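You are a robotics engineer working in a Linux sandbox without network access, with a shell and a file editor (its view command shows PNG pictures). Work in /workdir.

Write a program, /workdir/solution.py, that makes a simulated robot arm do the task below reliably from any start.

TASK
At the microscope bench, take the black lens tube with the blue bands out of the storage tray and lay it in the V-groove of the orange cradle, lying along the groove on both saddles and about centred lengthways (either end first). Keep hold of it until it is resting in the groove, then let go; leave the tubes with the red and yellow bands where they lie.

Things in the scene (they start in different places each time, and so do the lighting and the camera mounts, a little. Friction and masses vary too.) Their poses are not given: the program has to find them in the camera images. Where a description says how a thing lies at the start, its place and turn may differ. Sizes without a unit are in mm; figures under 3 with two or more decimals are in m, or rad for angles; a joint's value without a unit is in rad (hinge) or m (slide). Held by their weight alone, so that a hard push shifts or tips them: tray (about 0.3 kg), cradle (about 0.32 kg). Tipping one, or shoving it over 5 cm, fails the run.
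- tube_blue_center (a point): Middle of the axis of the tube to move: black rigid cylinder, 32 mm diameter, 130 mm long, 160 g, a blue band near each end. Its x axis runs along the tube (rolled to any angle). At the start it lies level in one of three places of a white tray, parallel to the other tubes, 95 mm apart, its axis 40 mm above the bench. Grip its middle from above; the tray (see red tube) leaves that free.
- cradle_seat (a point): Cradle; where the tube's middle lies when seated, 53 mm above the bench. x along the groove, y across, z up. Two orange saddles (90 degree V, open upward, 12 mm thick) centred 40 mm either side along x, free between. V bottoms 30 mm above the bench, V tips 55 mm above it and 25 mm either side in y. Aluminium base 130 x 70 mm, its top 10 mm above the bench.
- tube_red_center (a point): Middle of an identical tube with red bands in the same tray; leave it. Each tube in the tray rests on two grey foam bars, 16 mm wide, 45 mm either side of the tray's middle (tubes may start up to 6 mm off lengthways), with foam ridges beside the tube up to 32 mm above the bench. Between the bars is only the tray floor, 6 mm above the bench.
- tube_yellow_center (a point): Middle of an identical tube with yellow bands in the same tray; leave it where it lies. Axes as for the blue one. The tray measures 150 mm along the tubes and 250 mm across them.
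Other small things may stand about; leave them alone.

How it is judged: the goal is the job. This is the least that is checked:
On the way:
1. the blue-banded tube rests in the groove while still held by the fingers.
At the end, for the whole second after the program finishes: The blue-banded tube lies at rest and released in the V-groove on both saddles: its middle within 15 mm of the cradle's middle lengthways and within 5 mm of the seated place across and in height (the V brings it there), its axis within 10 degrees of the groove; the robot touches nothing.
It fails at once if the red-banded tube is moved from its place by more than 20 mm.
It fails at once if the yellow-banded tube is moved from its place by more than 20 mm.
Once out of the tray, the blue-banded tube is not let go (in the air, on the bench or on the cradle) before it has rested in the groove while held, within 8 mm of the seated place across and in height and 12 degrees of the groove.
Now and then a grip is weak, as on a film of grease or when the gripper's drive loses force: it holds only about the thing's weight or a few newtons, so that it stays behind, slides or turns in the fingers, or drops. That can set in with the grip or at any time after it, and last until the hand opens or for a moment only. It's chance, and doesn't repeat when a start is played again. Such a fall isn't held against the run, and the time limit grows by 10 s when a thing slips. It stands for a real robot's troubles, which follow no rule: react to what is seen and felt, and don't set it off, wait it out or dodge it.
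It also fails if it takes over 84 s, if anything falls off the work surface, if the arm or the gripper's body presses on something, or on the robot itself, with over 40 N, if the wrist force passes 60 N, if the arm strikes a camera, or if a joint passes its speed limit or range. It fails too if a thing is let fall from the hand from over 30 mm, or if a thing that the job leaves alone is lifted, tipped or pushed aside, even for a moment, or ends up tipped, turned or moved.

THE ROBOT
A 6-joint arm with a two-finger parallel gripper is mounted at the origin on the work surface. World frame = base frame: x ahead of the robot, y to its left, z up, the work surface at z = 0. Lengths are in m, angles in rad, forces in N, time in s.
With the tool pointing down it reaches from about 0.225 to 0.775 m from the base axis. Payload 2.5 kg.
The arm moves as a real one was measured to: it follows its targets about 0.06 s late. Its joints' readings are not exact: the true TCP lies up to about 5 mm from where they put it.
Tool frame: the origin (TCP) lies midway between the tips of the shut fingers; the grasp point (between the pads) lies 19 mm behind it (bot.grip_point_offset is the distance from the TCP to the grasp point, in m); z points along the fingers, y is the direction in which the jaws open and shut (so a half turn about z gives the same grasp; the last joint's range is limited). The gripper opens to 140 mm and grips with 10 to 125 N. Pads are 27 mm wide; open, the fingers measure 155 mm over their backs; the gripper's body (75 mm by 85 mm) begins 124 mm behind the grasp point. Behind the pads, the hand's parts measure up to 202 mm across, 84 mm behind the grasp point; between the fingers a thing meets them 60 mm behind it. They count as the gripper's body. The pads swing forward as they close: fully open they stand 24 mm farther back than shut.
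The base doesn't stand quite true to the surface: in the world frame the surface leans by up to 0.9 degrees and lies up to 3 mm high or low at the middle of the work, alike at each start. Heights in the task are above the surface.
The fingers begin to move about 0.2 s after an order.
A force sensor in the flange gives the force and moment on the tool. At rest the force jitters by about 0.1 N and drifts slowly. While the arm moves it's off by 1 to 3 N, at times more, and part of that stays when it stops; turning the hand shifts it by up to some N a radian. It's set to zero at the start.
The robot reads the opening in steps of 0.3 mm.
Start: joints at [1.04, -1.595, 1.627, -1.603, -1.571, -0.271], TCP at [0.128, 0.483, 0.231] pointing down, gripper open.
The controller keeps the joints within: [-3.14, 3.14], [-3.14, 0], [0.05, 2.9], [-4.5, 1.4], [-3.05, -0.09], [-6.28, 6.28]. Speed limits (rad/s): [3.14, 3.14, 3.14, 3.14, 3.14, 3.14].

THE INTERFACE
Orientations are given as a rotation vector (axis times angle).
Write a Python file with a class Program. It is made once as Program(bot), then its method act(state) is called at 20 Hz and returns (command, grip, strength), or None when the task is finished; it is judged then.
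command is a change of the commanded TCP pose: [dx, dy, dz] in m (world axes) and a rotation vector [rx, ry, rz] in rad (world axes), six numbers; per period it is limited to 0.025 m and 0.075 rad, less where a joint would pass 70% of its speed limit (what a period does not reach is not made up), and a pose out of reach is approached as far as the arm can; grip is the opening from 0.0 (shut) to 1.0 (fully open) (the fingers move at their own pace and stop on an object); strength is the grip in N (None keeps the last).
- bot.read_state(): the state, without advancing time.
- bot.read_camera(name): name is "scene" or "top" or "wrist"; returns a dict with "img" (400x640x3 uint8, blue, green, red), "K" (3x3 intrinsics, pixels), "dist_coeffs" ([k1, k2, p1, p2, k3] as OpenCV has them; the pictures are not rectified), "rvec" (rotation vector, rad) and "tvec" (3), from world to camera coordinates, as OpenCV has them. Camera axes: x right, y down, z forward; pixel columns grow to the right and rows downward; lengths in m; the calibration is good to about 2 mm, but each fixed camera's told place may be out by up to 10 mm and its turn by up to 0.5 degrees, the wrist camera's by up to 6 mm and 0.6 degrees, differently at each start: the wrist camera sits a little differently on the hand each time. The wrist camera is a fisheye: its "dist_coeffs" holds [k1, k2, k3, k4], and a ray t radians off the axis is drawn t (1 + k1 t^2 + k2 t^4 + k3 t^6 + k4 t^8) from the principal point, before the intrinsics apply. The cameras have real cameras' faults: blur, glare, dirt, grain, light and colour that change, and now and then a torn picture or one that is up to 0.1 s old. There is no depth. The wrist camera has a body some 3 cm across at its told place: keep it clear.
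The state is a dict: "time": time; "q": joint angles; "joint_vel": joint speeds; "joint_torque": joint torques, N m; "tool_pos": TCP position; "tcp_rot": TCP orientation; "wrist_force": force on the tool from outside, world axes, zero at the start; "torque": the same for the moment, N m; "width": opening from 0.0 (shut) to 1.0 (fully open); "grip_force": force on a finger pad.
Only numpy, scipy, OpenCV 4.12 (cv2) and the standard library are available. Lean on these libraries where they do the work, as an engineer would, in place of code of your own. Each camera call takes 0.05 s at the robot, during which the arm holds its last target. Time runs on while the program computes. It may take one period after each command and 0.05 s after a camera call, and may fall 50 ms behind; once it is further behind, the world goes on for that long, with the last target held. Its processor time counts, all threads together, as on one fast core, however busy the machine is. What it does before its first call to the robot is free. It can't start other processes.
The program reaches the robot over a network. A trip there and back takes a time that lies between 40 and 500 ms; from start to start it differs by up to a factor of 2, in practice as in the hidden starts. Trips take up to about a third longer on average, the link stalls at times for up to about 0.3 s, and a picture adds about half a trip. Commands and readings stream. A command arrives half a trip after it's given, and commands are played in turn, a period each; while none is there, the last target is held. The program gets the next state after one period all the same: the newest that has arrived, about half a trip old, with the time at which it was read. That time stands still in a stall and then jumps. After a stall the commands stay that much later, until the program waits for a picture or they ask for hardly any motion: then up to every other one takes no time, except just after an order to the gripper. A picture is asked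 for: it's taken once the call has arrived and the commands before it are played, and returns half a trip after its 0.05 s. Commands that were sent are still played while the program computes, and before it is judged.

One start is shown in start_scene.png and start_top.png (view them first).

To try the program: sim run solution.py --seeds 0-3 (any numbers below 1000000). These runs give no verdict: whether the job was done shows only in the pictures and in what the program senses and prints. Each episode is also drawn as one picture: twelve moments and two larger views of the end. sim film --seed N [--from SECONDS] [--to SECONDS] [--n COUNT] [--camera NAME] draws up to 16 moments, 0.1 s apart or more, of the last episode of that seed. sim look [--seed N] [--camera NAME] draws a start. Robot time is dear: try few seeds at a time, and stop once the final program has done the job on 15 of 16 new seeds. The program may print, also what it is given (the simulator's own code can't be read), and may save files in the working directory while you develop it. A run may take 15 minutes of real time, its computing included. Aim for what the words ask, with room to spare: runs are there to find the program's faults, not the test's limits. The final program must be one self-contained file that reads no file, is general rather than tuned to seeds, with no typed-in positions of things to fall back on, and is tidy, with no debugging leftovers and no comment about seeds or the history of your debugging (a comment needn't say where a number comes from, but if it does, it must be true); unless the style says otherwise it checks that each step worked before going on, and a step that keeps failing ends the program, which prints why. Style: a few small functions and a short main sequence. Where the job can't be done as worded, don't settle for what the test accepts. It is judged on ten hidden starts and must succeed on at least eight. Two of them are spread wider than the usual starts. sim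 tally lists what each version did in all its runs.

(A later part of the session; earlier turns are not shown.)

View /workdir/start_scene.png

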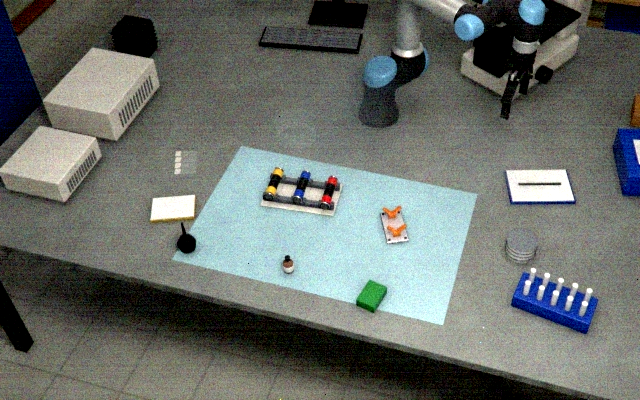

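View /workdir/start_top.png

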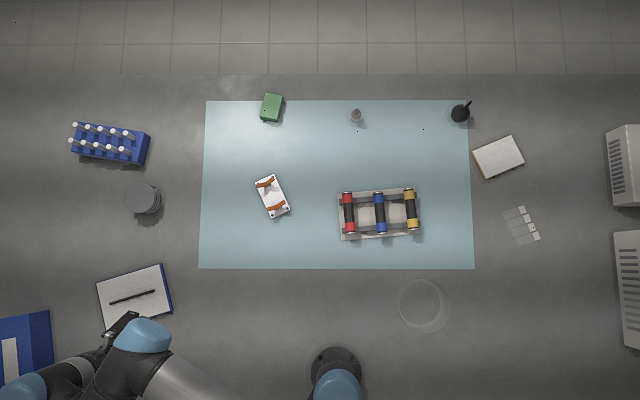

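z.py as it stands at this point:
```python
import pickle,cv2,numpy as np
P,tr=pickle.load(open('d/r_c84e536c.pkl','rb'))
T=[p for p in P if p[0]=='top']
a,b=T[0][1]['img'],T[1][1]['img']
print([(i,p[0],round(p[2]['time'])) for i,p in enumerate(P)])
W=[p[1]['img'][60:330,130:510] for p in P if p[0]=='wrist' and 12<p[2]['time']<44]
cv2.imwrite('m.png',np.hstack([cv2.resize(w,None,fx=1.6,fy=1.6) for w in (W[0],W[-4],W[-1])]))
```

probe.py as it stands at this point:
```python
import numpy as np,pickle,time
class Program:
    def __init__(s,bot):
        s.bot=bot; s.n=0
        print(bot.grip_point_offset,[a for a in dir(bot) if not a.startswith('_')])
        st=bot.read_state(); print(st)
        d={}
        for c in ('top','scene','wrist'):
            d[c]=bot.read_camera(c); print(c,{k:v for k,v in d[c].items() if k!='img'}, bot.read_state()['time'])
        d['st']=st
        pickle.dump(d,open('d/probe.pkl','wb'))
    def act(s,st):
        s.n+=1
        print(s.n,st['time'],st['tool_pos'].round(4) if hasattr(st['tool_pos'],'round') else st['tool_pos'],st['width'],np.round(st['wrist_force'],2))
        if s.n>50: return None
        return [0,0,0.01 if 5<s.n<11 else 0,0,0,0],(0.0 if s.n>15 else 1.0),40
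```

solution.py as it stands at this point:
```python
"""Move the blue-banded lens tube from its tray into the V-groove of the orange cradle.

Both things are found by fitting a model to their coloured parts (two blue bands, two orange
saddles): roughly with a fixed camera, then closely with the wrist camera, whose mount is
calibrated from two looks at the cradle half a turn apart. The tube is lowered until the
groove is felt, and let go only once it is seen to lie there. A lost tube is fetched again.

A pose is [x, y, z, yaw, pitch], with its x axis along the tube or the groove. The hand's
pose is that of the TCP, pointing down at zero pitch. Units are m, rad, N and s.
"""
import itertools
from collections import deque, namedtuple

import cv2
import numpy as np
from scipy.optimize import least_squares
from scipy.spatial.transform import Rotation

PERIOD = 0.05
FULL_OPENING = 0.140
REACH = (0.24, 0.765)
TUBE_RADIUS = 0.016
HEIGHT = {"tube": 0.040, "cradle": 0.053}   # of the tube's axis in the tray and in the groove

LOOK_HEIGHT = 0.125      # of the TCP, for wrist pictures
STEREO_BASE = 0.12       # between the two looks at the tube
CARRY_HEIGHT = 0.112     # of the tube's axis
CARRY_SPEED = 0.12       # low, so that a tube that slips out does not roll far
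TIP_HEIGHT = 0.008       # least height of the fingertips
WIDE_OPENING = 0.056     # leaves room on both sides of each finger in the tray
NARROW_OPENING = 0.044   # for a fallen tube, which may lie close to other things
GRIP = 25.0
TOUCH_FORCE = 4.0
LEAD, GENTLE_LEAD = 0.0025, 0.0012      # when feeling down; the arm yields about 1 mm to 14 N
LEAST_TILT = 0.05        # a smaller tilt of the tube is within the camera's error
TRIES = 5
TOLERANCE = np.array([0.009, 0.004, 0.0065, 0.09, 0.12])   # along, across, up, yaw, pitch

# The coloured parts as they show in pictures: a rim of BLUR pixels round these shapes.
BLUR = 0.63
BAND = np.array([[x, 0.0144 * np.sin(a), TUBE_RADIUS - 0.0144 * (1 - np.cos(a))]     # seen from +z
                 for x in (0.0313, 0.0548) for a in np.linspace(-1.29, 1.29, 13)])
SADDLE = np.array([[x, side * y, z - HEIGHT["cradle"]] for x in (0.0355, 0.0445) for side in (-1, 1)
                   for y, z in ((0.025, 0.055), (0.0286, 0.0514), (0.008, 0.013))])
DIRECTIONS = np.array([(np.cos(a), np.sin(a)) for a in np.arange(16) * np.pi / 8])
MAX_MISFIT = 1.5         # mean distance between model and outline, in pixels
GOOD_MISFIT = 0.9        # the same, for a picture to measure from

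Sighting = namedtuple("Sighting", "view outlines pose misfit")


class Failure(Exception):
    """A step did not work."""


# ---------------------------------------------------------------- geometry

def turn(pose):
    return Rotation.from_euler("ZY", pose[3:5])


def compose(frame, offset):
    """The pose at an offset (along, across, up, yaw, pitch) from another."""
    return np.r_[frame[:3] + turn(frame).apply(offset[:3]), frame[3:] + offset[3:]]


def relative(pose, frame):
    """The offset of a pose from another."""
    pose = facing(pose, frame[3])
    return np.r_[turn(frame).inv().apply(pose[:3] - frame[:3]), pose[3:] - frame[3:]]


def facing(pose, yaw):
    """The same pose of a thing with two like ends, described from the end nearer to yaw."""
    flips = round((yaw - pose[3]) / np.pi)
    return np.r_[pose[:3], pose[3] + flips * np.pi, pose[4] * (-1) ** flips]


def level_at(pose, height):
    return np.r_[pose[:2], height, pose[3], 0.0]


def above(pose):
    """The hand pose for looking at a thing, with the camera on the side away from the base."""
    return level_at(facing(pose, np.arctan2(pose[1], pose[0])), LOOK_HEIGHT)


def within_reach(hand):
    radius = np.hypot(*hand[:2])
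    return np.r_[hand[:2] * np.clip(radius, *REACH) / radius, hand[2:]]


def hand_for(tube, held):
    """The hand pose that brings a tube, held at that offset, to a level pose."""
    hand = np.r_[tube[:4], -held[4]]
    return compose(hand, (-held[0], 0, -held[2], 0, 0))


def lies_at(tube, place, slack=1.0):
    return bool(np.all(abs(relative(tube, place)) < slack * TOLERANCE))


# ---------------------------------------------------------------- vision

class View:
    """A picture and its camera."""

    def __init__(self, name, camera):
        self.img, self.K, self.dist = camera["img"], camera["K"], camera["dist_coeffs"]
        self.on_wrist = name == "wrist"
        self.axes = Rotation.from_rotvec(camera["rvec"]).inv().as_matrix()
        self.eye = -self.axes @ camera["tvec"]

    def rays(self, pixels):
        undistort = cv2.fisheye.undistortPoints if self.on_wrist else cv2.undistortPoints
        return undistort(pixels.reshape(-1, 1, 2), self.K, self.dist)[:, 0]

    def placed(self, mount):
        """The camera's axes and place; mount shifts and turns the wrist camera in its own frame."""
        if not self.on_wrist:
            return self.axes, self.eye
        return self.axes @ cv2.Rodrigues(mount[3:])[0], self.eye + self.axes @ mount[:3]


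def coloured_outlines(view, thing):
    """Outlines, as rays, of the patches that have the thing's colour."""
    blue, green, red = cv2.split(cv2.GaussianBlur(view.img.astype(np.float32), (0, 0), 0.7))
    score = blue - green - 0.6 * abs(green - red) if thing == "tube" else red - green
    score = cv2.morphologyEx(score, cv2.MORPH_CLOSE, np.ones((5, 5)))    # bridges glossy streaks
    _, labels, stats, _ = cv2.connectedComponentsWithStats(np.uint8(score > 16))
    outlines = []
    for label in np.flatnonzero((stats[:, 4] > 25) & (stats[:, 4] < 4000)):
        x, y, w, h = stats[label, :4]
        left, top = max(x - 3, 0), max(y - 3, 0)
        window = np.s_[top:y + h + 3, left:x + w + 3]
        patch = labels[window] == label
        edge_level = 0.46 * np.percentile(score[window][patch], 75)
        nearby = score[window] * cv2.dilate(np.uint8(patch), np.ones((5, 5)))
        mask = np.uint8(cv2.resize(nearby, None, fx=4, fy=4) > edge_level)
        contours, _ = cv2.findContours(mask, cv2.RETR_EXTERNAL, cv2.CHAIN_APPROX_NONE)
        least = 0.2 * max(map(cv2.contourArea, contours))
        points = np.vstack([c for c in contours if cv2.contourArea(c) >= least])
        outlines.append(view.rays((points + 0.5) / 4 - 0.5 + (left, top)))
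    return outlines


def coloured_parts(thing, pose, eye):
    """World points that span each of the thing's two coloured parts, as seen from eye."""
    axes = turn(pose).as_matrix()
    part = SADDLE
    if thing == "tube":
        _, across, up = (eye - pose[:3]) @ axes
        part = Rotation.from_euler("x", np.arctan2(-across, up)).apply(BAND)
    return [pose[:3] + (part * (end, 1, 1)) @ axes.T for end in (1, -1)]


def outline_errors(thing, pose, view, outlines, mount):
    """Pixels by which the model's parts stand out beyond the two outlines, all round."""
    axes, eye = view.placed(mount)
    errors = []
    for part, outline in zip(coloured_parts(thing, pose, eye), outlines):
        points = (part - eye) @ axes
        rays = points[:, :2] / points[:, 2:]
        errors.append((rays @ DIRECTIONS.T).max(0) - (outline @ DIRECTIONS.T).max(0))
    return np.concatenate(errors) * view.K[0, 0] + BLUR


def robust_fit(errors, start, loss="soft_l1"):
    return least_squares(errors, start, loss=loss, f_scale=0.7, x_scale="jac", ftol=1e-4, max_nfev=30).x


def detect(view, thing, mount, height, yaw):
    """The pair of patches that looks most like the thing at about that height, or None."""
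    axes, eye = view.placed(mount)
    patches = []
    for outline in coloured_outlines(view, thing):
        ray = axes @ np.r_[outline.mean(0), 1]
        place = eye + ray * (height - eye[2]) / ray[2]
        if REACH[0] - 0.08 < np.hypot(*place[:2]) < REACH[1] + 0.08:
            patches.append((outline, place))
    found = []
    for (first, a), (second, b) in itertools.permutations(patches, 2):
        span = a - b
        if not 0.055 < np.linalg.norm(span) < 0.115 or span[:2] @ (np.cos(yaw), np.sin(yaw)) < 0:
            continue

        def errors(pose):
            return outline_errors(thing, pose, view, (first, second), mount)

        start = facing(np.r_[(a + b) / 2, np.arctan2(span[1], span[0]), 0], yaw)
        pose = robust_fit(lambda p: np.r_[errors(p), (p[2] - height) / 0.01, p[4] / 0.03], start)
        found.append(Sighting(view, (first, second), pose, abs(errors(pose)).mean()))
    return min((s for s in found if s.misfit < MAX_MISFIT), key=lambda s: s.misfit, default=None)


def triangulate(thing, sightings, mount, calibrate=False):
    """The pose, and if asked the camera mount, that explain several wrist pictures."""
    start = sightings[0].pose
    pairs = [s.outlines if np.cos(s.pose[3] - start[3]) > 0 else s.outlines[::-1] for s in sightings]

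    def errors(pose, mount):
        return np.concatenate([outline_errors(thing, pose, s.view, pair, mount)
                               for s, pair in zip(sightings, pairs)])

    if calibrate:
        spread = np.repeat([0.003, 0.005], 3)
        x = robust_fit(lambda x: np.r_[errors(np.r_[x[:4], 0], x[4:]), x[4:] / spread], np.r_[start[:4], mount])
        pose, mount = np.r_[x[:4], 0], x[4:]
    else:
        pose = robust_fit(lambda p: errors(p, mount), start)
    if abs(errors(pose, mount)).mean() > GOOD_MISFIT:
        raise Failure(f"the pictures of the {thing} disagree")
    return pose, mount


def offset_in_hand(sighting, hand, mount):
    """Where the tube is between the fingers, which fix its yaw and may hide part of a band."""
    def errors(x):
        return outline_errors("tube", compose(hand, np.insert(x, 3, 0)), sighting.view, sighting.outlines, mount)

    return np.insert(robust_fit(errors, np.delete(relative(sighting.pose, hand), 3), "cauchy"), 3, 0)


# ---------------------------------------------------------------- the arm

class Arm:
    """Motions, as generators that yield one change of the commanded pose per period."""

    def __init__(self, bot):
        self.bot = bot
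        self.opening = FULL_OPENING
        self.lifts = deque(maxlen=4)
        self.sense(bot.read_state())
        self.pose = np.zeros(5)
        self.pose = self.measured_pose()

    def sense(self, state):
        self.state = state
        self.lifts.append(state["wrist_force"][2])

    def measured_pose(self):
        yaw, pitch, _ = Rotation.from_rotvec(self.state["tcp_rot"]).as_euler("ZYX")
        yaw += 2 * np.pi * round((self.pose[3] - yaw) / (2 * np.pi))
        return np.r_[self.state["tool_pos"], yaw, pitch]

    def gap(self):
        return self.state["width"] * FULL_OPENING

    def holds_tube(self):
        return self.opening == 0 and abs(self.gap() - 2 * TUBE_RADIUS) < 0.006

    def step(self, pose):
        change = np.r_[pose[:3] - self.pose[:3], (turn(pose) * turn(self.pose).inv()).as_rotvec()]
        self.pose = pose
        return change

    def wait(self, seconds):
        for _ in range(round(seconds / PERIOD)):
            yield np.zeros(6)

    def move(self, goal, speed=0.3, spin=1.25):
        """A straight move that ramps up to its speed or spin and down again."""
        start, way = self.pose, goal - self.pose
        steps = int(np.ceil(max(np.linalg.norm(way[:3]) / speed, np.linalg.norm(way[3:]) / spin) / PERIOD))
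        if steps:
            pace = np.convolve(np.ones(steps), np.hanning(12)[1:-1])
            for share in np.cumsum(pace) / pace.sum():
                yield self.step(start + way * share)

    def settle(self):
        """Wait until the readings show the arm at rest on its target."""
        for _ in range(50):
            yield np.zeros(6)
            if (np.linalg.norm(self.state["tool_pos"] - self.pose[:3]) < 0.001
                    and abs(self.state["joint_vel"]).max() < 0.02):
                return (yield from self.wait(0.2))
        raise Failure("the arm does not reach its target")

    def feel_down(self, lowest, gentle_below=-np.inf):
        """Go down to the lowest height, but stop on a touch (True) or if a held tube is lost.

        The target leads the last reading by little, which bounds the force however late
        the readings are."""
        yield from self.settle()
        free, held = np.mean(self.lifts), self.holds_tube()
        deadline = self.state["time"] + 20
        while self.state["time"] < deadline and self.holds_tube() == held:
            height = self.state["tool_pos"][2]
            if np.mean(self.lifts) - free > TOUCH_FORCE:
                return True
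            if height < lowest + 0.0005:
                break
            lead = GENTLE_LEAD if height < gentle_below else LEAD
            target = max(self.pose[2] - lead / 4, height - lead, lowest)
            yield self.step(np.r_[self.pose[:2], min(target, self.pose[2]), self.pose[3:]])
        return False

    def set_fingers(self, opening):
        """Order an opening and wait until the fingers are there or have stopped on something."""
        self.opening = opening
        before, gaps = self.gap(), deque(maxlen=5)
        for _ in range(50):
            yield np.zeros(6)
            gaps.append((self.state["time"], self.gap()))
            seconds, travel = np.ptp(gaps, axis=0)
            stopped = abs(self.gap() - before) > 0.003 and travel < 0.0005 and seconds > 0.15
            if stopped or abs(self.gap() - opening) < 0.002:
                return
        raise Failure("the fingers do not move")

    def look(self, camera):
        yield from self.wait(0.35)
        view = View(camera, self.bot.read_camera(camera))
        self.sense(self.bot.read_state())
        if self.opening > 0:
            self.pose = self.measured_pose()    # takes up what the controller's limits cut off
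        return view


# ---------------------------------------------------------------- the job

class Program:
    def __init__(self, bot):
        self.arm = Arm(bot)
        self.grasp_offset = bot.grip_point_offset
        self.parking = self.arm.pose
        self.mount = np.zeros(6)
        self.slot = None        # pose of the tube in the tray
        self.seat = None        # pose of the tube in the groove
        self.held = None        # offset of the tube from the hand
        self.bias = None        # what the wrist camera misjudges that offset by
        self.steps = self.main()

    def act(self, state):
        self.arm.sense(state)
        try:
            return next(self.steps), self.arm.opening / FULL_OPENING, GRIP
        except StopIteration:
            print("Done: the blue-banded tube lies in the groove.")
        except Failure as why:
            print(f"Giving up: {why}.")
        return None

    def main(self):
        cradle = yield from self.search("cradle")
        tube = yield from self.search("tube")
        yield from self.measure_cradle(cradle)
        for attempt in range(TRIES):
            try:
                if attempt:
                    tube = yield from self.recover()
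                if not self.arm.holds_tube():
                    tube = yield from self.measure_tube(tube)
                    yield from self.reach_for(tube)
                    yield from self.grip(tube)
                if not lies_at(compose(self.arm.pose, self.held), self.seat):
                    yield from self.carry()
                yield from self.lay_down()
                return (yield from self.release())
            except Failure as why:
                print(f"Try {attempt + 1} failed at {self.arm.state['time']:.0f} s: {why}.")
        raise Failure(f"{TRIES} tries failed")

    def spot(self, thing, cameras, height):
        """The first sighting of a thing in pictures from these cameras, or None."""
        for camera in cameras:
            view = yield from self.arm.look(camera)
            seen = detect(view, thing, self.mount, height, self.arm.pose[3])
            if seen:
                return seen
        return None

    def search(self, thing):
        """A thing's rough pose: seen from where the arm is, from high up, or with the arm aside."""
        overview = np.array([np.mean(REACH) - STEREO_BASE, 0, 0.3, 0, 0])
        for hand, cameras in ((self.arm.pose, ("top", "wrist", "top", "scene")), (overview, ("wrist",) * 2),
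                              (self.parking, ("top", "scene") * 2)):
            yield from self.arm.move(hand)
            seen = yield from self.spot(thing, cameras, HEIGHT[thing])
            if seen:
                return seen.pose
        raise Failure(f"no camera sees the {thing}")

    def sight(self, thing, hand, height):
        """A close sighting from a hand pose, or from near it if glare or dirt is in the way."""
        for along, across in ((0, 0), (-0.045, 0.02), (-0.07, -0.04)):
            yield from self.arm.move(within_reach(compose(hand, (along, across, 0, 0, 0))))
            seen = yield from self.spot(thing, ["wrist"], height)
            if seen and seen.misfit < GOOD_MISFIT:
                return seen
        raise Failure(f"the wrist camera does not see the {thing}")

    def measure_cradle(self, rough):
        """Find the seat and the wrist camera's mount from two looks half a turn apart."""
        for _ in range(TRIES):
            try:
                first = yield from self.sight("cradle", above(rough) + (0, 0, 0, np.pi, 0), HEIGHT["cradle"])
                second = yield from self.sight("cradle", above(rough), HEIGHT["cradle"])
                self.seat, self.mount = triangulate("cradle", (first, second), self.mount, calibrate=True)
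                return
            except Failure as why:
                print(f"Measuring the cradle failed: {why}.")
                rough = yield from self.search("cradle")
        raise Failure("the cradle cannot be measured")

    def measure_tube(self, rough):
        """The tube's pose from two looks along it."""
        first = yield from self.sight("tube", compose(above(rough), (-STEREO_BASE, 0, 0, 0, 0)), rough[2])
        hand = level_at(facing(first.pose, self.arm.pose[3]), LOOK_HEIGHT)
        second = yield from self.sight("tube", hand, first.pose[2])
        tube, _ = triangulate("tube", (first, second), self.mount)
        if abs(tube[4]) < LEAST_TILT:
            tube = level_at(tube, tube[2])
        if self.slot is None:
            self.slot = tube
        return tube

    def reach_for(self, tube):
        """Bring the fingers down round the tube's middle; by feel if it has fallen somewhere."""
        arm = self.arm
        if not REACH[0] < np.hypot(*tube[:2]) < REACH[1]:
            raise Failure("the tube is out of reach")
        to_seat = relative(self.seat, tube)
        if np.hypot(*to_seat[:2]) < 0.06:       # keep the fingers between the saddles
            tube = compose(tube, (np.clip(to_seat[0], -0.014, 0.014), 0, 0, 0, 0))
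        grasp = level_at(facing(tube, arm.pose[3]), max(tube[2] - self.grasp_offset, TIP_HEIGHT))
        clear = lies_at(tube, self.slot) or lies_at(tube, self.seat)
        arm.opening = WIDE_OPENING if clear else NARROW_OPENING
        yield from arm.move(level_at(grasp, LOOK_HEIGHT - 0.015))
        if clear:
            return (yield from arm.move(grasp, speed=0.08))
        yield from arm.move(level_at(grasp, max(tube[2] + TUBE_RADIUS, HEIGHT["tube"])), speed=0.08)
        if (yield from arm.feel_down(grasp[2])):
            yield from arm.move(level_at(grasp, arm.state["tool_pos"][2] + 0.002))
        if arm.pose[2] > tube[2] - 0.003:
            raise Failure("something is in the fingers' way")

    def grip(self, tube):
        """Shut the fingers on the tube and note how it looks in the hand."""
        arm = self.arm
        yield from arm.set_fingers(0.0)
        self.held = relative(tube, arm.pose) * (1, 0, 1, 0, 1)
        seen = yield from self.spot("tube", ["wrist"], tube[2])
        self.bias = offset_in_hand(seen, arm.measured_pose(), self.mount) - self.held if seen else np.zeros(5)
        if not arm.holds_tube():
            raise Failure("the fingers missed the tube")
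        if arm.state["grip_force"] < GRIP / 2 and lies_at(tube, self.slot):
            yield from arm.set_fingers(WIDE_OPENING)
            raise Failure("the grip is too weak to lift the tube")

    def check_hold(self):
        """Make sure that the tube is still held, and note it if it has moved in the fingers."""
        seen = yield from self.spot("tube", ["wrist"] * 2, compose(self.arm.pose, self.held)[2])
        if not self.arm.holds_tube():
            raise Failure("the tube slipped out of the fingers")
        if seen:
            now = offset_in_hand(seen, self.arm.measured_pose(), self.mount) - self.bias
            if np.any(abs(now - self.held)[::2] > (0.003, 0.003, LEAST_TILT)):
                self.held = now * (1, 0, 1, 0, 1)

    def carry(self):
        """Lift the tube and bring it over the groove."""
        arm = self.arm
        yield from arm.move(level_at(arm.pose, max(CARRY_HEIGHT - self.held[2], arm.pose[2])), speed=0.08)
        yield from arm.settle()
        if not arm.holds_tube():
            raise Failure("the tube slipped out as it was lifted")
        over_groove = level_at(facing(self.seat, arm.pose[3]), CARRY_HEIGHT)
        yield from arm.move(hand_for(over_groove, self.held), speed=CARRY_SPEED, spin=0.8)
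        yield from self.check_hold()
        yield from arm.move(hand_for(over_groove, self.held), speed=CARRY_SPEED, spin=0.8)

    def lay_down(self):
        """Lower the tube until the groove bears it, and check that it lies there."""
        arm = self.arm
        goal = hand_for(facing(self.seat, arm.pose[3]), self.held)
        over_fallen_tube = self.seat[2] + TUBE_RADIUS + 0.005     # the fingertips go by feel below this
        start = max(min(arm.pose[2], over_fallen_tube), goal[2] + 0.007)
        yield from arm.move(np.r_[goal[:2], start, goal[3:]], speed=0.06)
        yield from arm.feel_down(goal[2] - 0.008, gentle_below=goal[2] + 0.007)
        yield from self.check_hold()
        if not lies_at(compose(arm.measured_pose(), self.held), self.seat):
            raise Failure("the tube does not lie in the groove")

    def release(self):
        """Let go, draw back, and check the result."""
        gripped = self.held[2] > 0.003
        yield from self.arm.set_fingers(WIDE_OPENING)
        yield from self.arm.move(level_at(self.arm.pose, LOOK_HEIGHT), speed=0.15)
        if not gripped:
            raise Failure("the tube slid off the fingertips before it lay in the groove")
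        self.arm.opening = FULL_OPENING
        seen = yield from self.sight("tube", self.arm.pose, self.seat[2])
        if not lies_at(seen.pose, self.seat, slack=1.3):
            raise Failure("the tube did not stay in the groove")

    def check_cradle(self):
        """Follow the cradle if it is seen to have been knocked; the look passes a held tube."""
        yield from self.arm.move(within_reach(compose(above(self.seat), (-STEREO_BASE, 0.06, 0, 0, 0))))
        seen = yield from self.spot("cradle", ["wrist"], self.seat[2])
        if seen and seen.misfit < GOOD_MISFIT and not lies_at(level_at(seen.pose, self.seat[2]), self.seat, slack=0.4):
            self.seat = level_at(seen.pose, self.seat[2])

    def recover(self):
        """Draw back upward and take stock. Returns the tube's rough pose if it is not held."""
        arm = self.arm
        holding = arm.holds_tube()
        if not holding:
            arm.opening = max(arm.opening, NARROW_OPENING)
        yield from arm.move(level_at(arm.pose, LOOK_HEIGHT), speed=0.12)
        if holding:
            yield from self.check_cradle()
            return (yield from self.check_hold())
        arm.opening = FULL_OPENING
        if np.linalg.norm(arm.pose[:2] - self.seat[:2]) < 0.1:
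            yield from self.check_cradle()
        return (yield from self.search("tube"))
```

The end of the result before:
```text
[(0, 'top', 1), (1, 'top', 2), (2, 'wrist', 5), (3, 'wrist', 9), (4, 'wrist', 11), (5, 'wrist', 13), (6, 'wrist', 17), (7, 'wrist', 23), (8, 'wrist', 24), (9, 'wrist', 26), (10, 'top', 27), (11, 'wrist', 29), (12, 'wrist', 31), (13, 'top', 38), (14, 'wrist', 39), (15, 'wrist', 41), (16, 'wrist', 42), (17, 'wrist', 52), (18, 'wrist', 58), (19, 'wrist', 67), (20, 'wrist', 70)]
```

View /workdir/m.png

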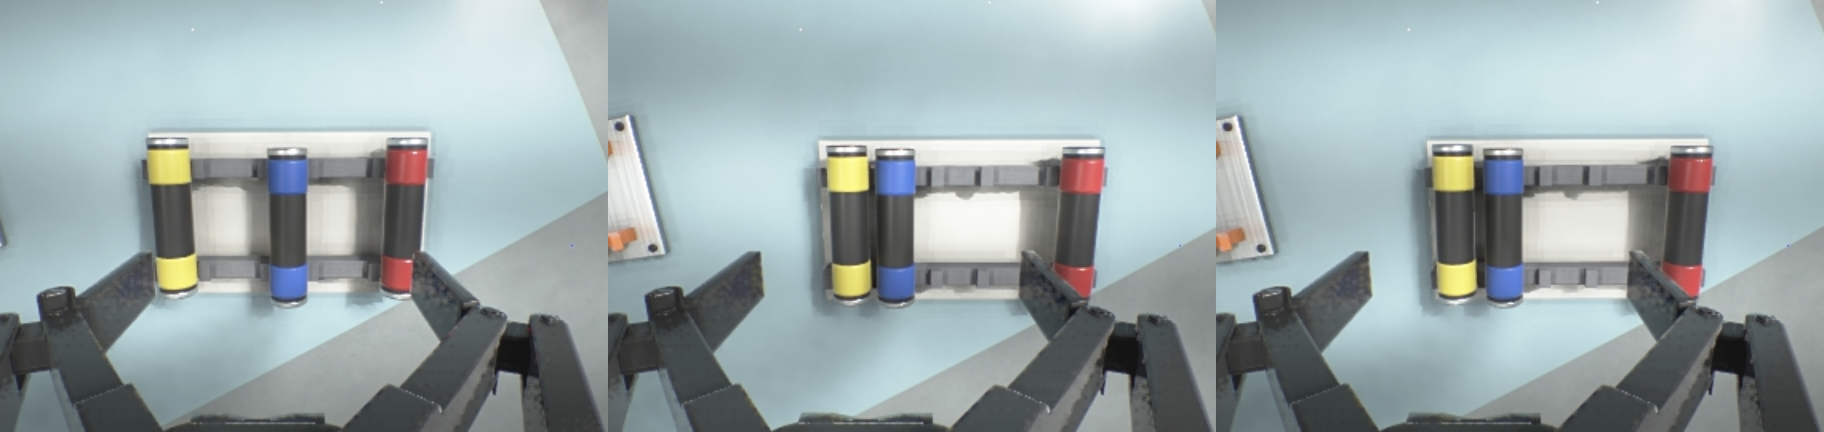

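```bash
cd /workdir; python3 - <<'E'
s=open('solution.py').read()
def rep(a,b):
    global s
    assert s.count(a)==1,a
    s=s.replace(a,b)
def between(a,b,new):
    global s
    i=s.index(a);j=s.index(b,i) if b else len(s)
    s=s[:i]+new+s[j:]
rep("NARROW_OPENING = 0.044","NARROW_OPENING = 0.041")
rep("TOUCH_FORCE = 4.0","TOUCH_FORCE = 6.0")
between("    def move(self","    def settle",'''    def move(self, goal, speed=0.3, spin=1.25):
        """A straight move that ramps up to its speed or spin and down again."""
        start, way, held = self.pose, goal - self.pose, self.holds_tube()
        steps = int(np.ceil(max(np.linalg.norm(way[:3]) / speed, np.linalg.norm(way[3:]) / spin) / PERIOD))
        if not steps:
            return
        pace = np.convolve(np.ones(steps), np.hanning(12)[1:-1])
        for share in np.cumsum(pace) / pace.sum():
            if held:
                self.expect_tube()
            yield self.step(start + way * share)

''')
rep("""    def step(self, pose):""",'''    def expect_tube(self):
        if not self.holds_tube():
            raise Failure("the tube is not between the fingers")

    def step(self, pose):''')
between("    def feel_down","    def set_fingers",'''    def feel_down(self, lowest, gentle_below=-np.inf):
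        """Go down until something is touched (True) or to the lowest height (False).

        The target leads the last reading by little, which bounds the force however late
        the readings are."""
        held = self.holds_tube()
        yield from self.settle()
        free, deadline = np.mean(self.lifts), self.state["time"] + 20
        while np.mean(self.lifts) - free < TOUCH_FORCE:
            height = self.state["tool_pos"][2]
            if held:
                self.expect_tube()
            if height < lowest + 0.0005 or self.state["time"] > deadline:
                return False
            lead = GENTLE_LEAD if height < gentle_below else LEAD
            target = max(self.pose[2] - lead / 4, height - lead, lowest)
            yield self.step(np.r_[self.pose[:2], min(target, self.pose[2]), self.pose[3:]])
        return True

''')
rep("""                second = yield from self.sight("cradle", above(rough), HEIGHT["cradle"])
""","""                hand = level_at(facing(first.pose, above(rough)[3]), LOOK_HEIGHT)
                second = yield from self.sight("cradle", hand, HEIGHT["cradle"])
""")
between("    def grip(self","    def lay_down",'''    def grip(self, tube):
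        """Shut the fingers on the tube and note how it looks in the hand.

        A weak grip is taken anew, but only in the tray: elsewhere the tube is not to be let go."""
        arm = self.arm
        self.held = relative(tube, arm.pose) * (1, 0, 1, 0, 1)
        for _ in range(TRIES):
            yield from arm.set_fingers(0.0)
            seen = yield from self.spot("tube", ["wrist"], tube[2])
            arm.expect_tube()
            self.bias = offset_in_hand(seen, arm.measured_pose(), self.mount) - self.held if seen else np.zeros(5)
            if arm.state["grip_force"] > GRIP / 2 or not lies_at(tube, self.slot):
                return
            print("The grip is weak; gripping again.")
            yield from arm.set_fingers(WIDE_OPENING)
        raise Failure("the grip stays weak")

    def check_hold(self):
        """Make sure that the tube is still held, and note it if it has moved in the fingers."""
        seen = yield from self.spot("tube", ["wrist"], compose(self.arm.pose, self.held)[2])
        self.arm.expect_tube()
        if seen:
            now = offset_in_hand(seen, self.arm.measured_pose(), self.mount) - self.bias
            if np.any(abs(now - self.held)[::2] > (0.003, 0.003, LEAST_TILT)):
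                self.held = now * (1, 0, 1, 0, 1)

    def check_cradle(self):
        """Look past the held tube at the cradle, and follow it if it has been knocked."""
        hand = compose(level_at(facing(self.seat, self.arm.pose[3]), LOOK_HEIGHT), (-STEREO_BASE, 0.06, 0, 0, 0))
        yield from self.arm.move(within_reach(hand), CARRY_SPEED, CARRY_SPIN)
        seen = yield from self.spot("cradle", ["wrist"], self.seat[2])
        if seen and seen.misfit < GOOD_MISFIT:
            _, eye = seen.view.placed(self.mount)
            self.seat = np.r_[at_height(eye, seen.pose[:3] - eye, self.seat[2]), seen.pose[3], 0]

    def carry(self):
        """Lift the tube and bring it over the groove."""
        arm = self.arm
        yield from arm.move(level_at(arm.pose, max(CARRY_HEIGHT - self.held[2], arm.pose[2])), speed=0.08)
        yield from arm.settle()
        arm.expect_tube()
        if np.linalg.norm(arm.pose[:2] - self.seat[:2]) < 0.12:
            yield from self.check_cradle()
        over_groove = level_at(facing(self.seat, arm.pose[3]), CARRY_HEIGHT)
        yield from arm.move(hand_for(over_groove, self.held), CARRY_SPEED, CARRY_SPIN)
        yield from self.check_hold()
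        yield from arm.move(hand_for(over_groove, self.held), CARRY_SPEED, CARRY_SPIN)

''')
between("    def check_cradle(self):\n        \"\"\"Follow",None,'''    def recover(self):
        """Unless the tube is still held, draw back and return its rough pose."""
        arm = self.arm
        if arm.holds_tube():
            return None
        arm.opening = max(arm.opening, NARROW_OPENING)
        yield from arm.move(level_at(arm.pose, LOOK_HEIGHT), speed=0.12)
        arm.opening = FULL_OPENING
        return (yield from self.search("tube", first=("wrist", "top", "scene")))
''')
rep("""    def search(self, thing):""","""    def search(self, thing, first=("top", "top", "scene")):""")
rep("""((self.arm.pose, ("top", "wrist", "top", "scene")), (overview, ("wrist",) * 2),
                              (self.parking, ("top", "scene") * 2)):""","""((self.arm.pose, first), (overview, ["wrist"] * 2), (self.parking, ["top", "scene"] * 2)):""")
rep("CARRY_SPEED = 0.12       #","CARRY_SPEED, CARRY_SPIN = 0.12, 0.8     #")
rep("""        ray = axes @ np.r_[outline.mean(0), 1]
        place = eye + ray * (height - eye[2]) / ray[2]
""","""        place = at_height(eye, axes @ np.r_[outline.mean(0), 1], height)
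""")
rep("def above(pose):",'''def at_height(eye, ray, height):
    return eye + ray * (height - eye[2]) / ray[2]


def above(pose):''')
rep("""        yield from arm.feel_down(goal[2] - 0.008, gentle_below=goal[2] + 0.007)
""","""        if (yield from arm.feel_down(goal[2] - 0.008, gentle_below=goal[2] + 0.007)):
            pressed = arm.state["tool_pos"][2] - GENTLE_LEAD      # so that both saddles bear
            yield from arm.move(np.r_[goal[:2], pressed, goal[3:]])
""")
open('solution.py','w').write(s)
E
mkdir -p L; for s in $(seq 100 139); do p=$(sim look --seed $s --camera top | awk '{print $2}'); mv $p L/top_$s.png; done; for s in $(seq 100 115); do p=$(sim look --seed $s --camera scene | awk '{print $2}'); mv $p L/scene_$s.png; done
cat > z.py <<'E'
import solution as S,pickle,glob
from solution import *
np.set_printoptions(precision=2,suppress=True,linewidth=200)
d=pickle.load(open('d/probe.pkl','rb'));U=np.array([1e3,1e3,1e3,57.3,57.3])
allf=[];Sg=S.Sighting
def rec(*a): s=Sg(*a);allf.append(s.misfit);return s
S.Sighting=rec
for f in sorted(glob.glob('L/*.png')):
    n=f[2:].split('_')[0];v=View(n,dict(d[n],img=cv2.imread(f)));o=[f]
    for th in('cradle','tube'):
        allf.clear();s=detect(v,th,np.zeros(6),HEIGHT[th],0.);o+=[s and (s.pose*U).round().astype(int),np.sort(allf)[:3]]
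    print(*o)
E
python3 z.py
```

```text
L/scene_100.png [ 597 -244  -15   24    1] [0.94 2.58] [712 165  33 -24  -1] [0.9]
L/scene_101.png [627 205 -54 -10   1] [0.81 2.61] [ 511 -110   36    3   -4] [0.76 1.15 1.68]
L/scene_102.png None [3.78 4.69 9.31] [480 191  34  15  -1] [1.18]
L/scene_103.png [361  60 -72  10   5] [1.1  2.11] [594  -8  35   1  -2] [0.77]
L/scene_104.png [ 527 -264  -34   -8    3] [0.86 2.93] [611 270  34 -13   0] [1.35]
L/scene_105.png None [2.32] [563 358  36   8  -1] [0.44]
L/scene_106.png [ 555   54 -109  -26    7] [1.15 2.57] [ 587 -173   35   24   -1] [0.67]
L/scene_107.png [ 616 -240  -11   27    1] [0.72 2.33 2.35] [412 235  36  11  -1] [0.63]
L/scene_108.png [ 601 -104   14   21    0] [0.76 1.9 ] [531 234  40 -16  -1] [0.28 1.21 1.54]
L/scene_109.png [576 240 -20  -2   1] [0.69 2.29] [ 455 -125   36    4   -1] [0.61]
L/scene_110.png [579 173  -1  11   1] [0.79 2.3 ] [460 -97  34  13  -3] [1.08]
L/scene_111.png [ 409 -251  -36   27    2] [0.93 2.74 2.98] [440  73  35 -19   0] [1.33]
L/scene_112.png [ 562 -178   43  -16    1] [0.61 1.9 ] [415 369  35 -17  -1] [0.86]
L/scene_113.png [ 502 -196   16  -23    1] [0.76 2.31 2.32] [604  46  37  20  -2] [0.35]
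L/scene_114.png None [2.07] [ 534 -232   35   -3   -1] [0.7]
L/scene_115.png [597 267  20  -4   0] [0.6  2.37] [ 552 -129   37   32   -3] [0.38]
L/top_100.png [ 609 -214   47   24   -1] [0.35 2.58] [689 182  37 -25   0] [0.4]
L/top_101.png [700 197  54 -10  -1] [0.2  2.76 2.85] [ 492 -157   39    0    0] [0.52]
L/top_102.png [ 526 -132   27    4   -1] [0.61 2.64] [470 210  28  15   0] [0.58]
L/top_103.png [457 101  50   9  -1] [0.32 2.47 2.57] [594   3  37   0   0] [0.51]
L/top_104.png [ 613 -236   46   -6   -1] [0.42 2.58] [647 283  40 -14   0] [0.35]
L/top_105.png [ 487 -185   45    1   -1] [0.55 2.74] [552 333  29   7   0] [0.91]
L/top_106.png [673  78  37 -17  -1] [0.4  2.49 2.84] [ 594 -188   34   27    0] [0.47]
L/top_107.png [ 670 -226   32   27   -1] [0.47 2.65] [438 243  32  11   0] [0.48]
L/top_108.png [ 590 -134   48   20   -1] [0.48 2.67] [497 206  37 -19   0] [0.56]
L/top_109.png [641 242  51  -2  -1] [0.24 2.56 2.63] [ 448 -145   34    1    0] [0.56]
L/top_110.png [591 148  47  11  -2] [0.35 2.66 2.69] [ 429 -137   34   10    0] [0.59]
L/top_111.png [ 472 -242   34   27    0] [0.5  2.54 2.7 ] [425  57  26 -20   0] [0.68]
L/top_112.png [ 588 -210   47  -15   -1] [0.36 2.58 3.46] [440 352  34 -18   0] [0.52]
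L/top_113.png [ 486 -226   42  -20    0] [0.35 2.72 3.15] [561  13  32  22   0] [0.47]
L/top_114.png [462 216  52  -1  -1] [0.39 2.56] [ 518 -265   41   -6    0] [0.41]
L/top_115.png [617 271  51  -5  -2] [0.36 2.8 ] [ 532 -148   36   31    0] [0.8]
L/top_116.png [ 604 -172   53    3   -2] [0.29 2.89] [523 318  39  36  -1] [0.61]
L/top_117.png [ 467 -222   41   -6   -1] [0.55 2.63 3.4 ] [500   6  35  -1   0] [0.62]
L/top_118.png [521 251  48  25  -1] [0.38 2.37 2.5 ] [ 648 -254   36   13    0] [0.54]
L/top_119.png [ 682 -246   53  -29   -2] [0.22 2.59] [608 -33  39  -5   0] [0.5]
L/top_120.png [ 459 -143   31   -7    0] [0.63 2.67] [650 189  36  29   0] [0.49]
L/top_121.png [ 641 -177   42   -6   -1] [0.33 2.69] [419 242  36   0   0] [0.55]
L/top_122.png [ 545 -283   34  -24   -1] [0.44 2.74] [652 -43  29  -5   0] [0.63]
L/top_123.png [634 238  32 -14  -1] [0.59 2.95] None []
L/top_124.png [447 190  50   4   0] [0.31 2.73] [427 -44  37  16   0] [0.54]
L/top_125.png [ 564 -211   50   22    0] [0.32 2.64] [605 147  33  -5   0] [0.7]
L/top_126.png [ 484 -194   32   25    0] [0.59 2.51 2.58] [606 144  34  20   0] [0.56]
L/top_127.png [ 549 -166   36   16   -1] [0.55 2.62 2.87] [558 243  34   5   0] [0.55]
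L/top_128.png [586 104  41  19  -1] [0.56 2.64 2.72] [ 580 -326   34  -13    0] [0.47]
L/top_129.png [589 251  44  -8  -1] [0.39 2.58 2.69] [ 455 -173   34   26    0] [0.58]
L/top_130.png [607 168  32  -2   0] [0.43 2.58] [ 484 -267   28    1    0] [0.46]
L/top_131.png [ 533 -218   45    3   -1] [0.46 2.53] [576 163  34 -23   0] [0.56]
L/top_132.png [464 204  46  25  -1] [0.37 2.55] [ 558 -364   35    2    0] [0.43]
L/top_133.png [ 478 -160   42   21    0] [0.4 2.7] [621 101  29  -1   0] [0.5]
L/top_134.png [578 220  49   9  -1] [0.37 2.67 2.68] [477  31  34   1   0] [0.58]
L/top_135.png [ 582 -167   41    0    0] [0.37 2.65 2.74] [471 246  35  24   0] [0.44]
L/top_136.png [ 520 -289   42  -17   -2] [0.56 2.67] [492 174  40 -25   0] [0.45]
L/top_137.png [ 655 -295   28   -8   -2] [0.47 2.51] [597 -49  30 -30   0] [0.6]
L/top_138.png [600 -76  44 -19  -1] [0.42 2.64 2.71] [471 150  33   6   0] [0.63]
L/top_139.png [ 497 -273   44  -18    0] [0.23 2.37 2.57] [616 -30  30  -9   0] [0.68]
```

```bash
cd /workdir; cat > z2.py <<'E'
import cv2,numpy as np
rows=[]
for f in('top_123','top_105','top_115'):
    im=cv2.imread(f'L/{f}.png');b,g,r=cv2.split(cv2.GaussianBlur(im.astype(np.float32),(0,0),.7));sc=cv2.morphologyEx(b-g-.6*abs(g-r),cv2.MORPH_CLOSE,np.ones((5,5)))
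    s=cv2.cvtColor(np.clip(sc*4+40,0,255).astype(np.uint8),8);s[sc>16,0]=0
    rows.append(np.hstack([cv2.resize(x[90:280,190:480],None,fx=2.6,fy=2.6,interpolation=cv2.INTER_NEAREST) for x in(im,s)]))
cv2.imwrite('m.png',np.vstack(rows))
E
python3 z2.py
```

View /workdir/m.png

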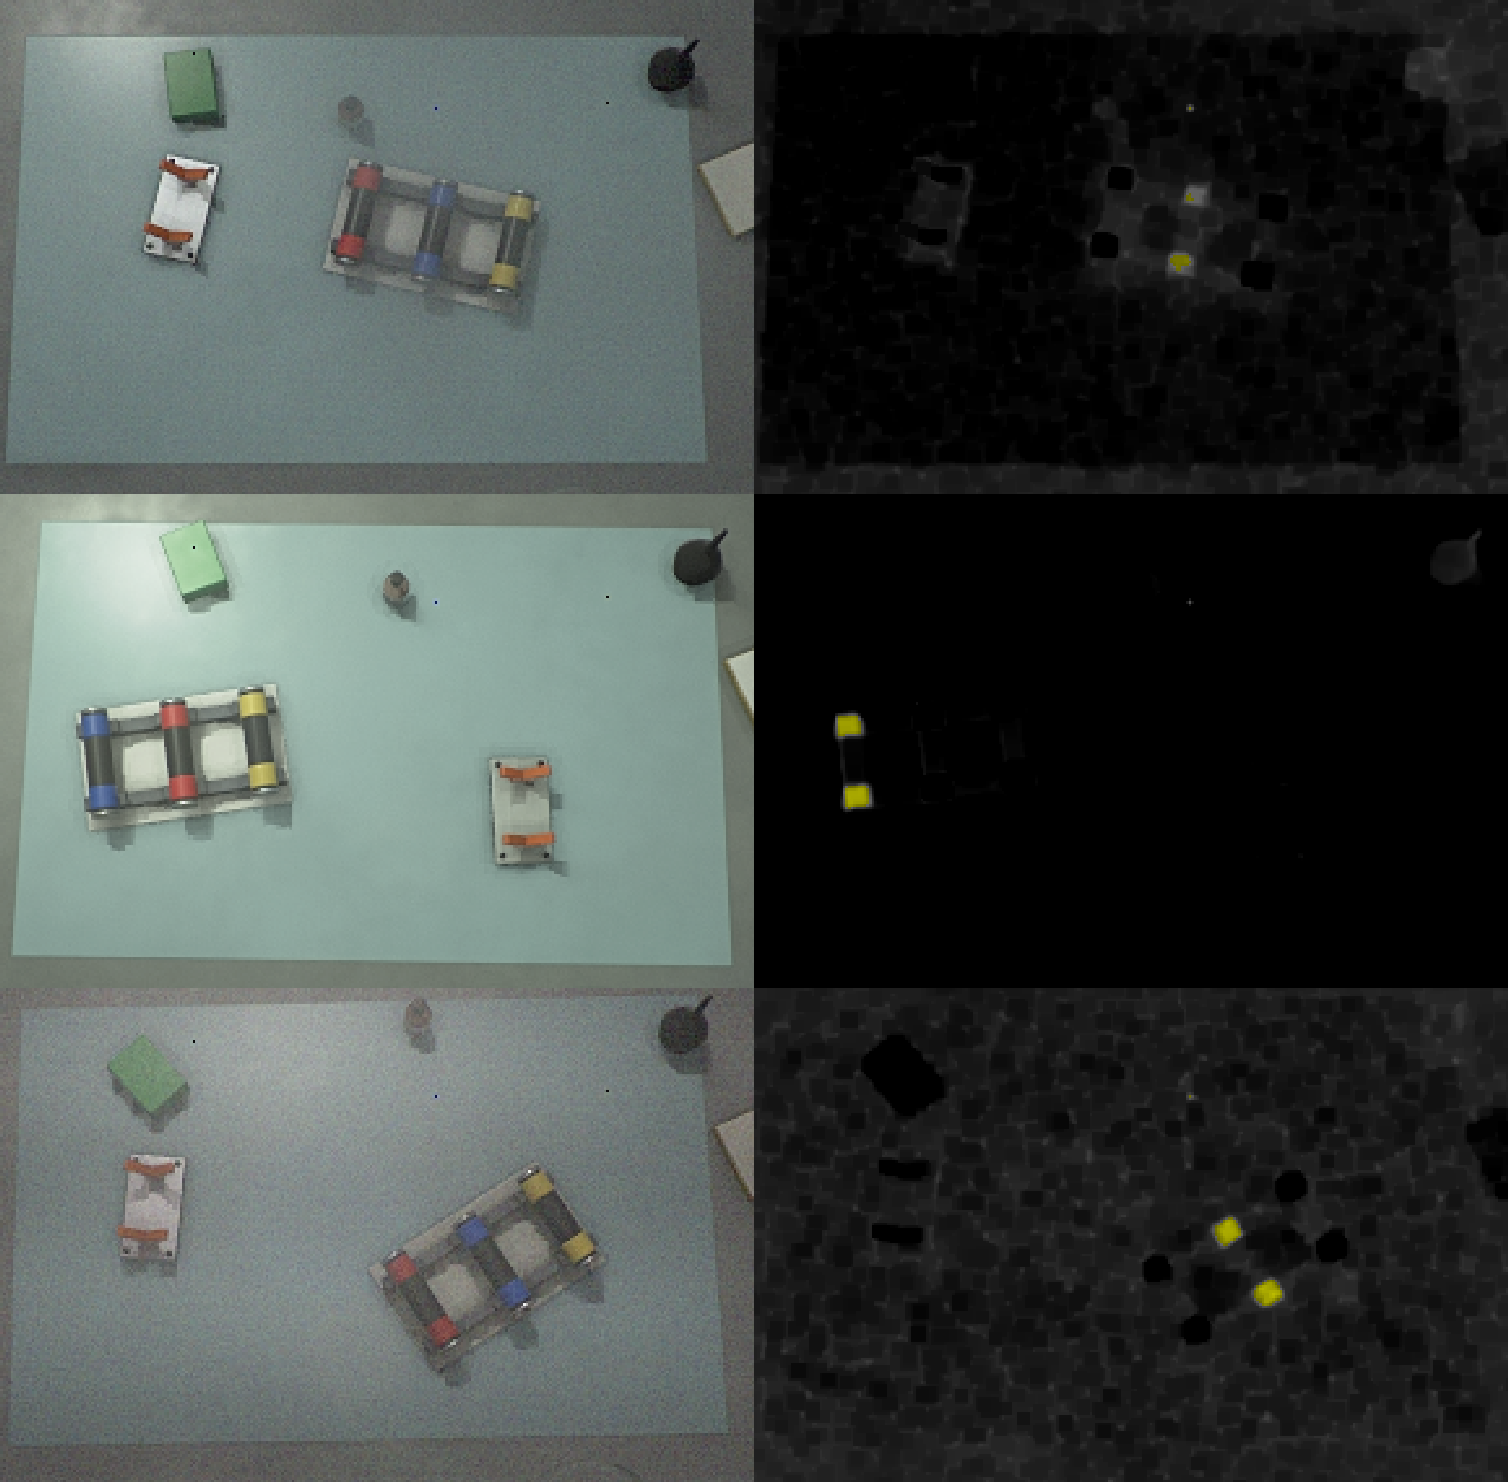

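```bash
cd /workdir; python3 - <<'E'
s=open('solution.py').read()
def rep(a,b):
    global s
    assert s.count(a)==1,a
    s=s.replace(a,b)
def between(a,b,new):
    global s
    i=s.index(a);j=s.index(b,i) if b else len(s)
    s=s[:i]+new+s[j:]
between("def coloured_outlines","        x, y, w, h",'''def colour_score(img, thing):
    """How blue (tube) or how orange (cradle) each pixel is."""
    blue, green, red = cv2.split(cv2.GaussianBlur(img.astype(np.float32), (0, 0), 0.7))
    score = blue - green - 0.6 * abs(green - red) if thing == "tube" else red - green
    return cv2.morphologyEx(score, cv2.MORPH_CLOSE, np.ones((5, 5)))    # bridges glossy streaks


def patch_outlines(view, score, threshold):
    """Outlines, as rays, of the strongest patches of colour."""
    _, labels, stats, _ = cv2.connectedComponentsWithStats(np.uint8(score > threshold))
    strength = np.bincount(labels.ravel(), score.ravel() - threshold)
    sized = np.flatnonzero((stats[:, 4] > 25) & (stats[:, 4] < 4000))
    outlines = []
    for label in sized[np.argsort(-strength[sized])][:24]:
''')
between("def detect(","def triangulate",'''def likely_pairs(view, outlines, mount, height, yaw):
    """Pairs of patches within reach and about as far apart as the parts, each with a rough pose."""
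    axes, eye = view.placed(mount)
    places = [at_height(eye, axes @ np.r_[outline.mean(0), 1], height) for outline in outlines]
    for i, j in itertools.permutations(range(len(outlines)), 2):
        middle, span = (places[i] + places[j]) / 2, places[i] - places[j]
        if (REACH[0] - 0.04 < np.hypot(*middle[:2]) < REACH[1] + 0.04 and 0.055 < np.linalg.norm(span) < 0.115
                and span[:2] @ (np.cos(yaw), np.sin(yaw)) >= 0):
            yield (outlines[i], outlines[j]), facing(np.r_[middle, np.arctan2(span[1], span[0]), 0], yaw)


def fit_pair(view, thing, mount, pair, start):
    """The model fitted to two patches. Only the wrist camera is near enough to judge height."""
    def errors(pose):
        return outline_errors(thing, pose, view, pair, mount)

    spread = 0.01 if view.on_wrist else 0.001
    pose = robust_fit(lambda p: np.r_[errors(p), (p[2] - start[2]) / spread, p[4] / 0.03], start)
    return Sighting(view, pair, pose, abs(errors(pose)).mean())


def detect(view, thing, mount, height, yaw):
    """The pair of patches that looks most like the thing at about that height, or None."""
    score, found = colour_score(view.img, thing), []
    for threshold in COLOUR_THRESHOLDS:
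        pairs = likely_pairs(view, patch_outlines(view, score, threshold), mount, height, yaw)
        found += [fit_pair(view, thing, mount, pair, start) for pair, start in itertools.islice(pairs, 12)]
        if any(s.misfit < GOOD_MISFIT for s in found):
            break
    return min((s for s in found if s.misfit < MAX_MISFIT), key=lambda s: s.misfit, default=None)


''')
rep("MAX_MISFIT = 1.5 ","COLOUR_THRESHOLDS = (16, 30, 9)         # for usual, tinted and washed-out pictures\nMAX_MISFIT = 1.5 ")
open('solution.py','w').write(s)
E
python3 z.py | awk '{print}' | egrep 'scene|123|None|105'
cat > z3.py <<'E'
# false positives: pictures in which the thing is painted out
import solution as S,pickle,glob,time
from solution import *
d=pickle.load(open('d/probe.pkl','rb'));U=np.array([1e3,1e3,1e3,57.3,57.3]);T=[]
for f in sorted(glob.glob('L/*.png')):
    n=f[2:].split('_')[0]
    for th in('cradle','tube'):
        v=View(n,dict(d[n],img=cv2.imread(f)));s=detect(v,th,np.zeros(6),HEIGHT[th],0.)
        if not s: continue
        u=np.vstack(s.outlines);px=u*np.diag(v.K)[:2]+v.K[:2,2];a=px.min(0).astype(int)-4;b=px.max(0).astype(int)+4
        v.img[a[1]:b[1],a[0]:b[0]]=100;t=time.process_time();s=detect(v,th,np.zeros(6),HEIGHT[th],0.);T.append(time.process_time()-t)
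        if s: print(f,th,(s.pose*U).round(),s.misfit)
print(np.mean(T),np.max(T))
E
python3 z3.py
```

```text
L/scene_100.png [ 656 -216   53   24    1] [1.24 1.37 2.98] [717 166  40 -24  -1] [0.86 0.91 0.98]
L/scene_101.png [716 224  53 -11   1] [1.26 1.29 1.35] [ 515 -108   40    3   -4] [0.77 1.15 1.68]
L/scene_102.png None [3.52 3.78 3.79] [486 192  40  15  -1] [1.1  1.2  1.26]
L/scene_103.png None [1.6  1.63 1.83] [599  -6  40   1  -2] [0.79]
L/scene_104.png [ 605 -226   53   -7    1] [1.18 1.24 1.36] [617 271  40 -15   0] [0.76 1.01 1.36]
L/scene_105.png None [3.29 3.3  3.36] [566 358  40   8  -2] [0.45]
L/scene_106.png None [1.8  1.89 2.  ] [ 592 -171   40   24   -1] [0.68]
L/scene_107.png [ 671 -213   53   27    1] [1.01 1.16 2.88] [416 236  40  11  -1] [0.64]
L/scene_108.png [634 -90  53  21   0] [0.87 0.94 1.01] [532 234  40 -16  -2] [0.28 1.21 1.55]
L/scene_109.png [639 252  53  -2   0] [1.02 1.11 2.92] [ 459 -123   40    4   -1] [0.62]
L/scene_110.png [627 183  53  11   0] [0.97 1.04 1.26] [466 -96  40  13  -3] [0.95 1.09]
L/scene_111.png [ 493 -214   53   27    1] [1.2  1.3  1.39] [445  74  40 -20   0] [0.97 1.34 1.51]
L/scene_112.png [ 571 -174   53  -16    1] [0.65 2.68] [420 369  40 -17  -1] [0.88]
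L/scene_113.png [ 536 -181   53  -23    0] [0.8  0.91 1.13] [607  47  40  20  -2] [0.36]
L/scene_114.png [458 224  53   1   0] [0.8 2.8 2.9] [ 539 -230   40   -3   -1] [0.71]
L/scene_115.png [625 271  53  -4   0] [0.75 3.29] [ 556 -127   40   32   -3] [0.39]
L/top_105.png [ 486 -183   53    1   -1] [0.6  2.75] [550 330  40   7   0] [0.93 0.96]
L/top_123.png [629 235  53 -14  -1] [0.71 2.98] [588 -77  40 -14   0] [1.35]
L/scene_101.png tube [753. 241.  40. -11.  -1.] 0.6217150018410798
L/scene_104.png tube [612. 139.  40. -12.   0.] 1.0115879144762692
L/scene_113.png tube [547. 121.  40. -69.  -0.] 1.429894659660799
0.03224536833333333 0.07367413999999961
```

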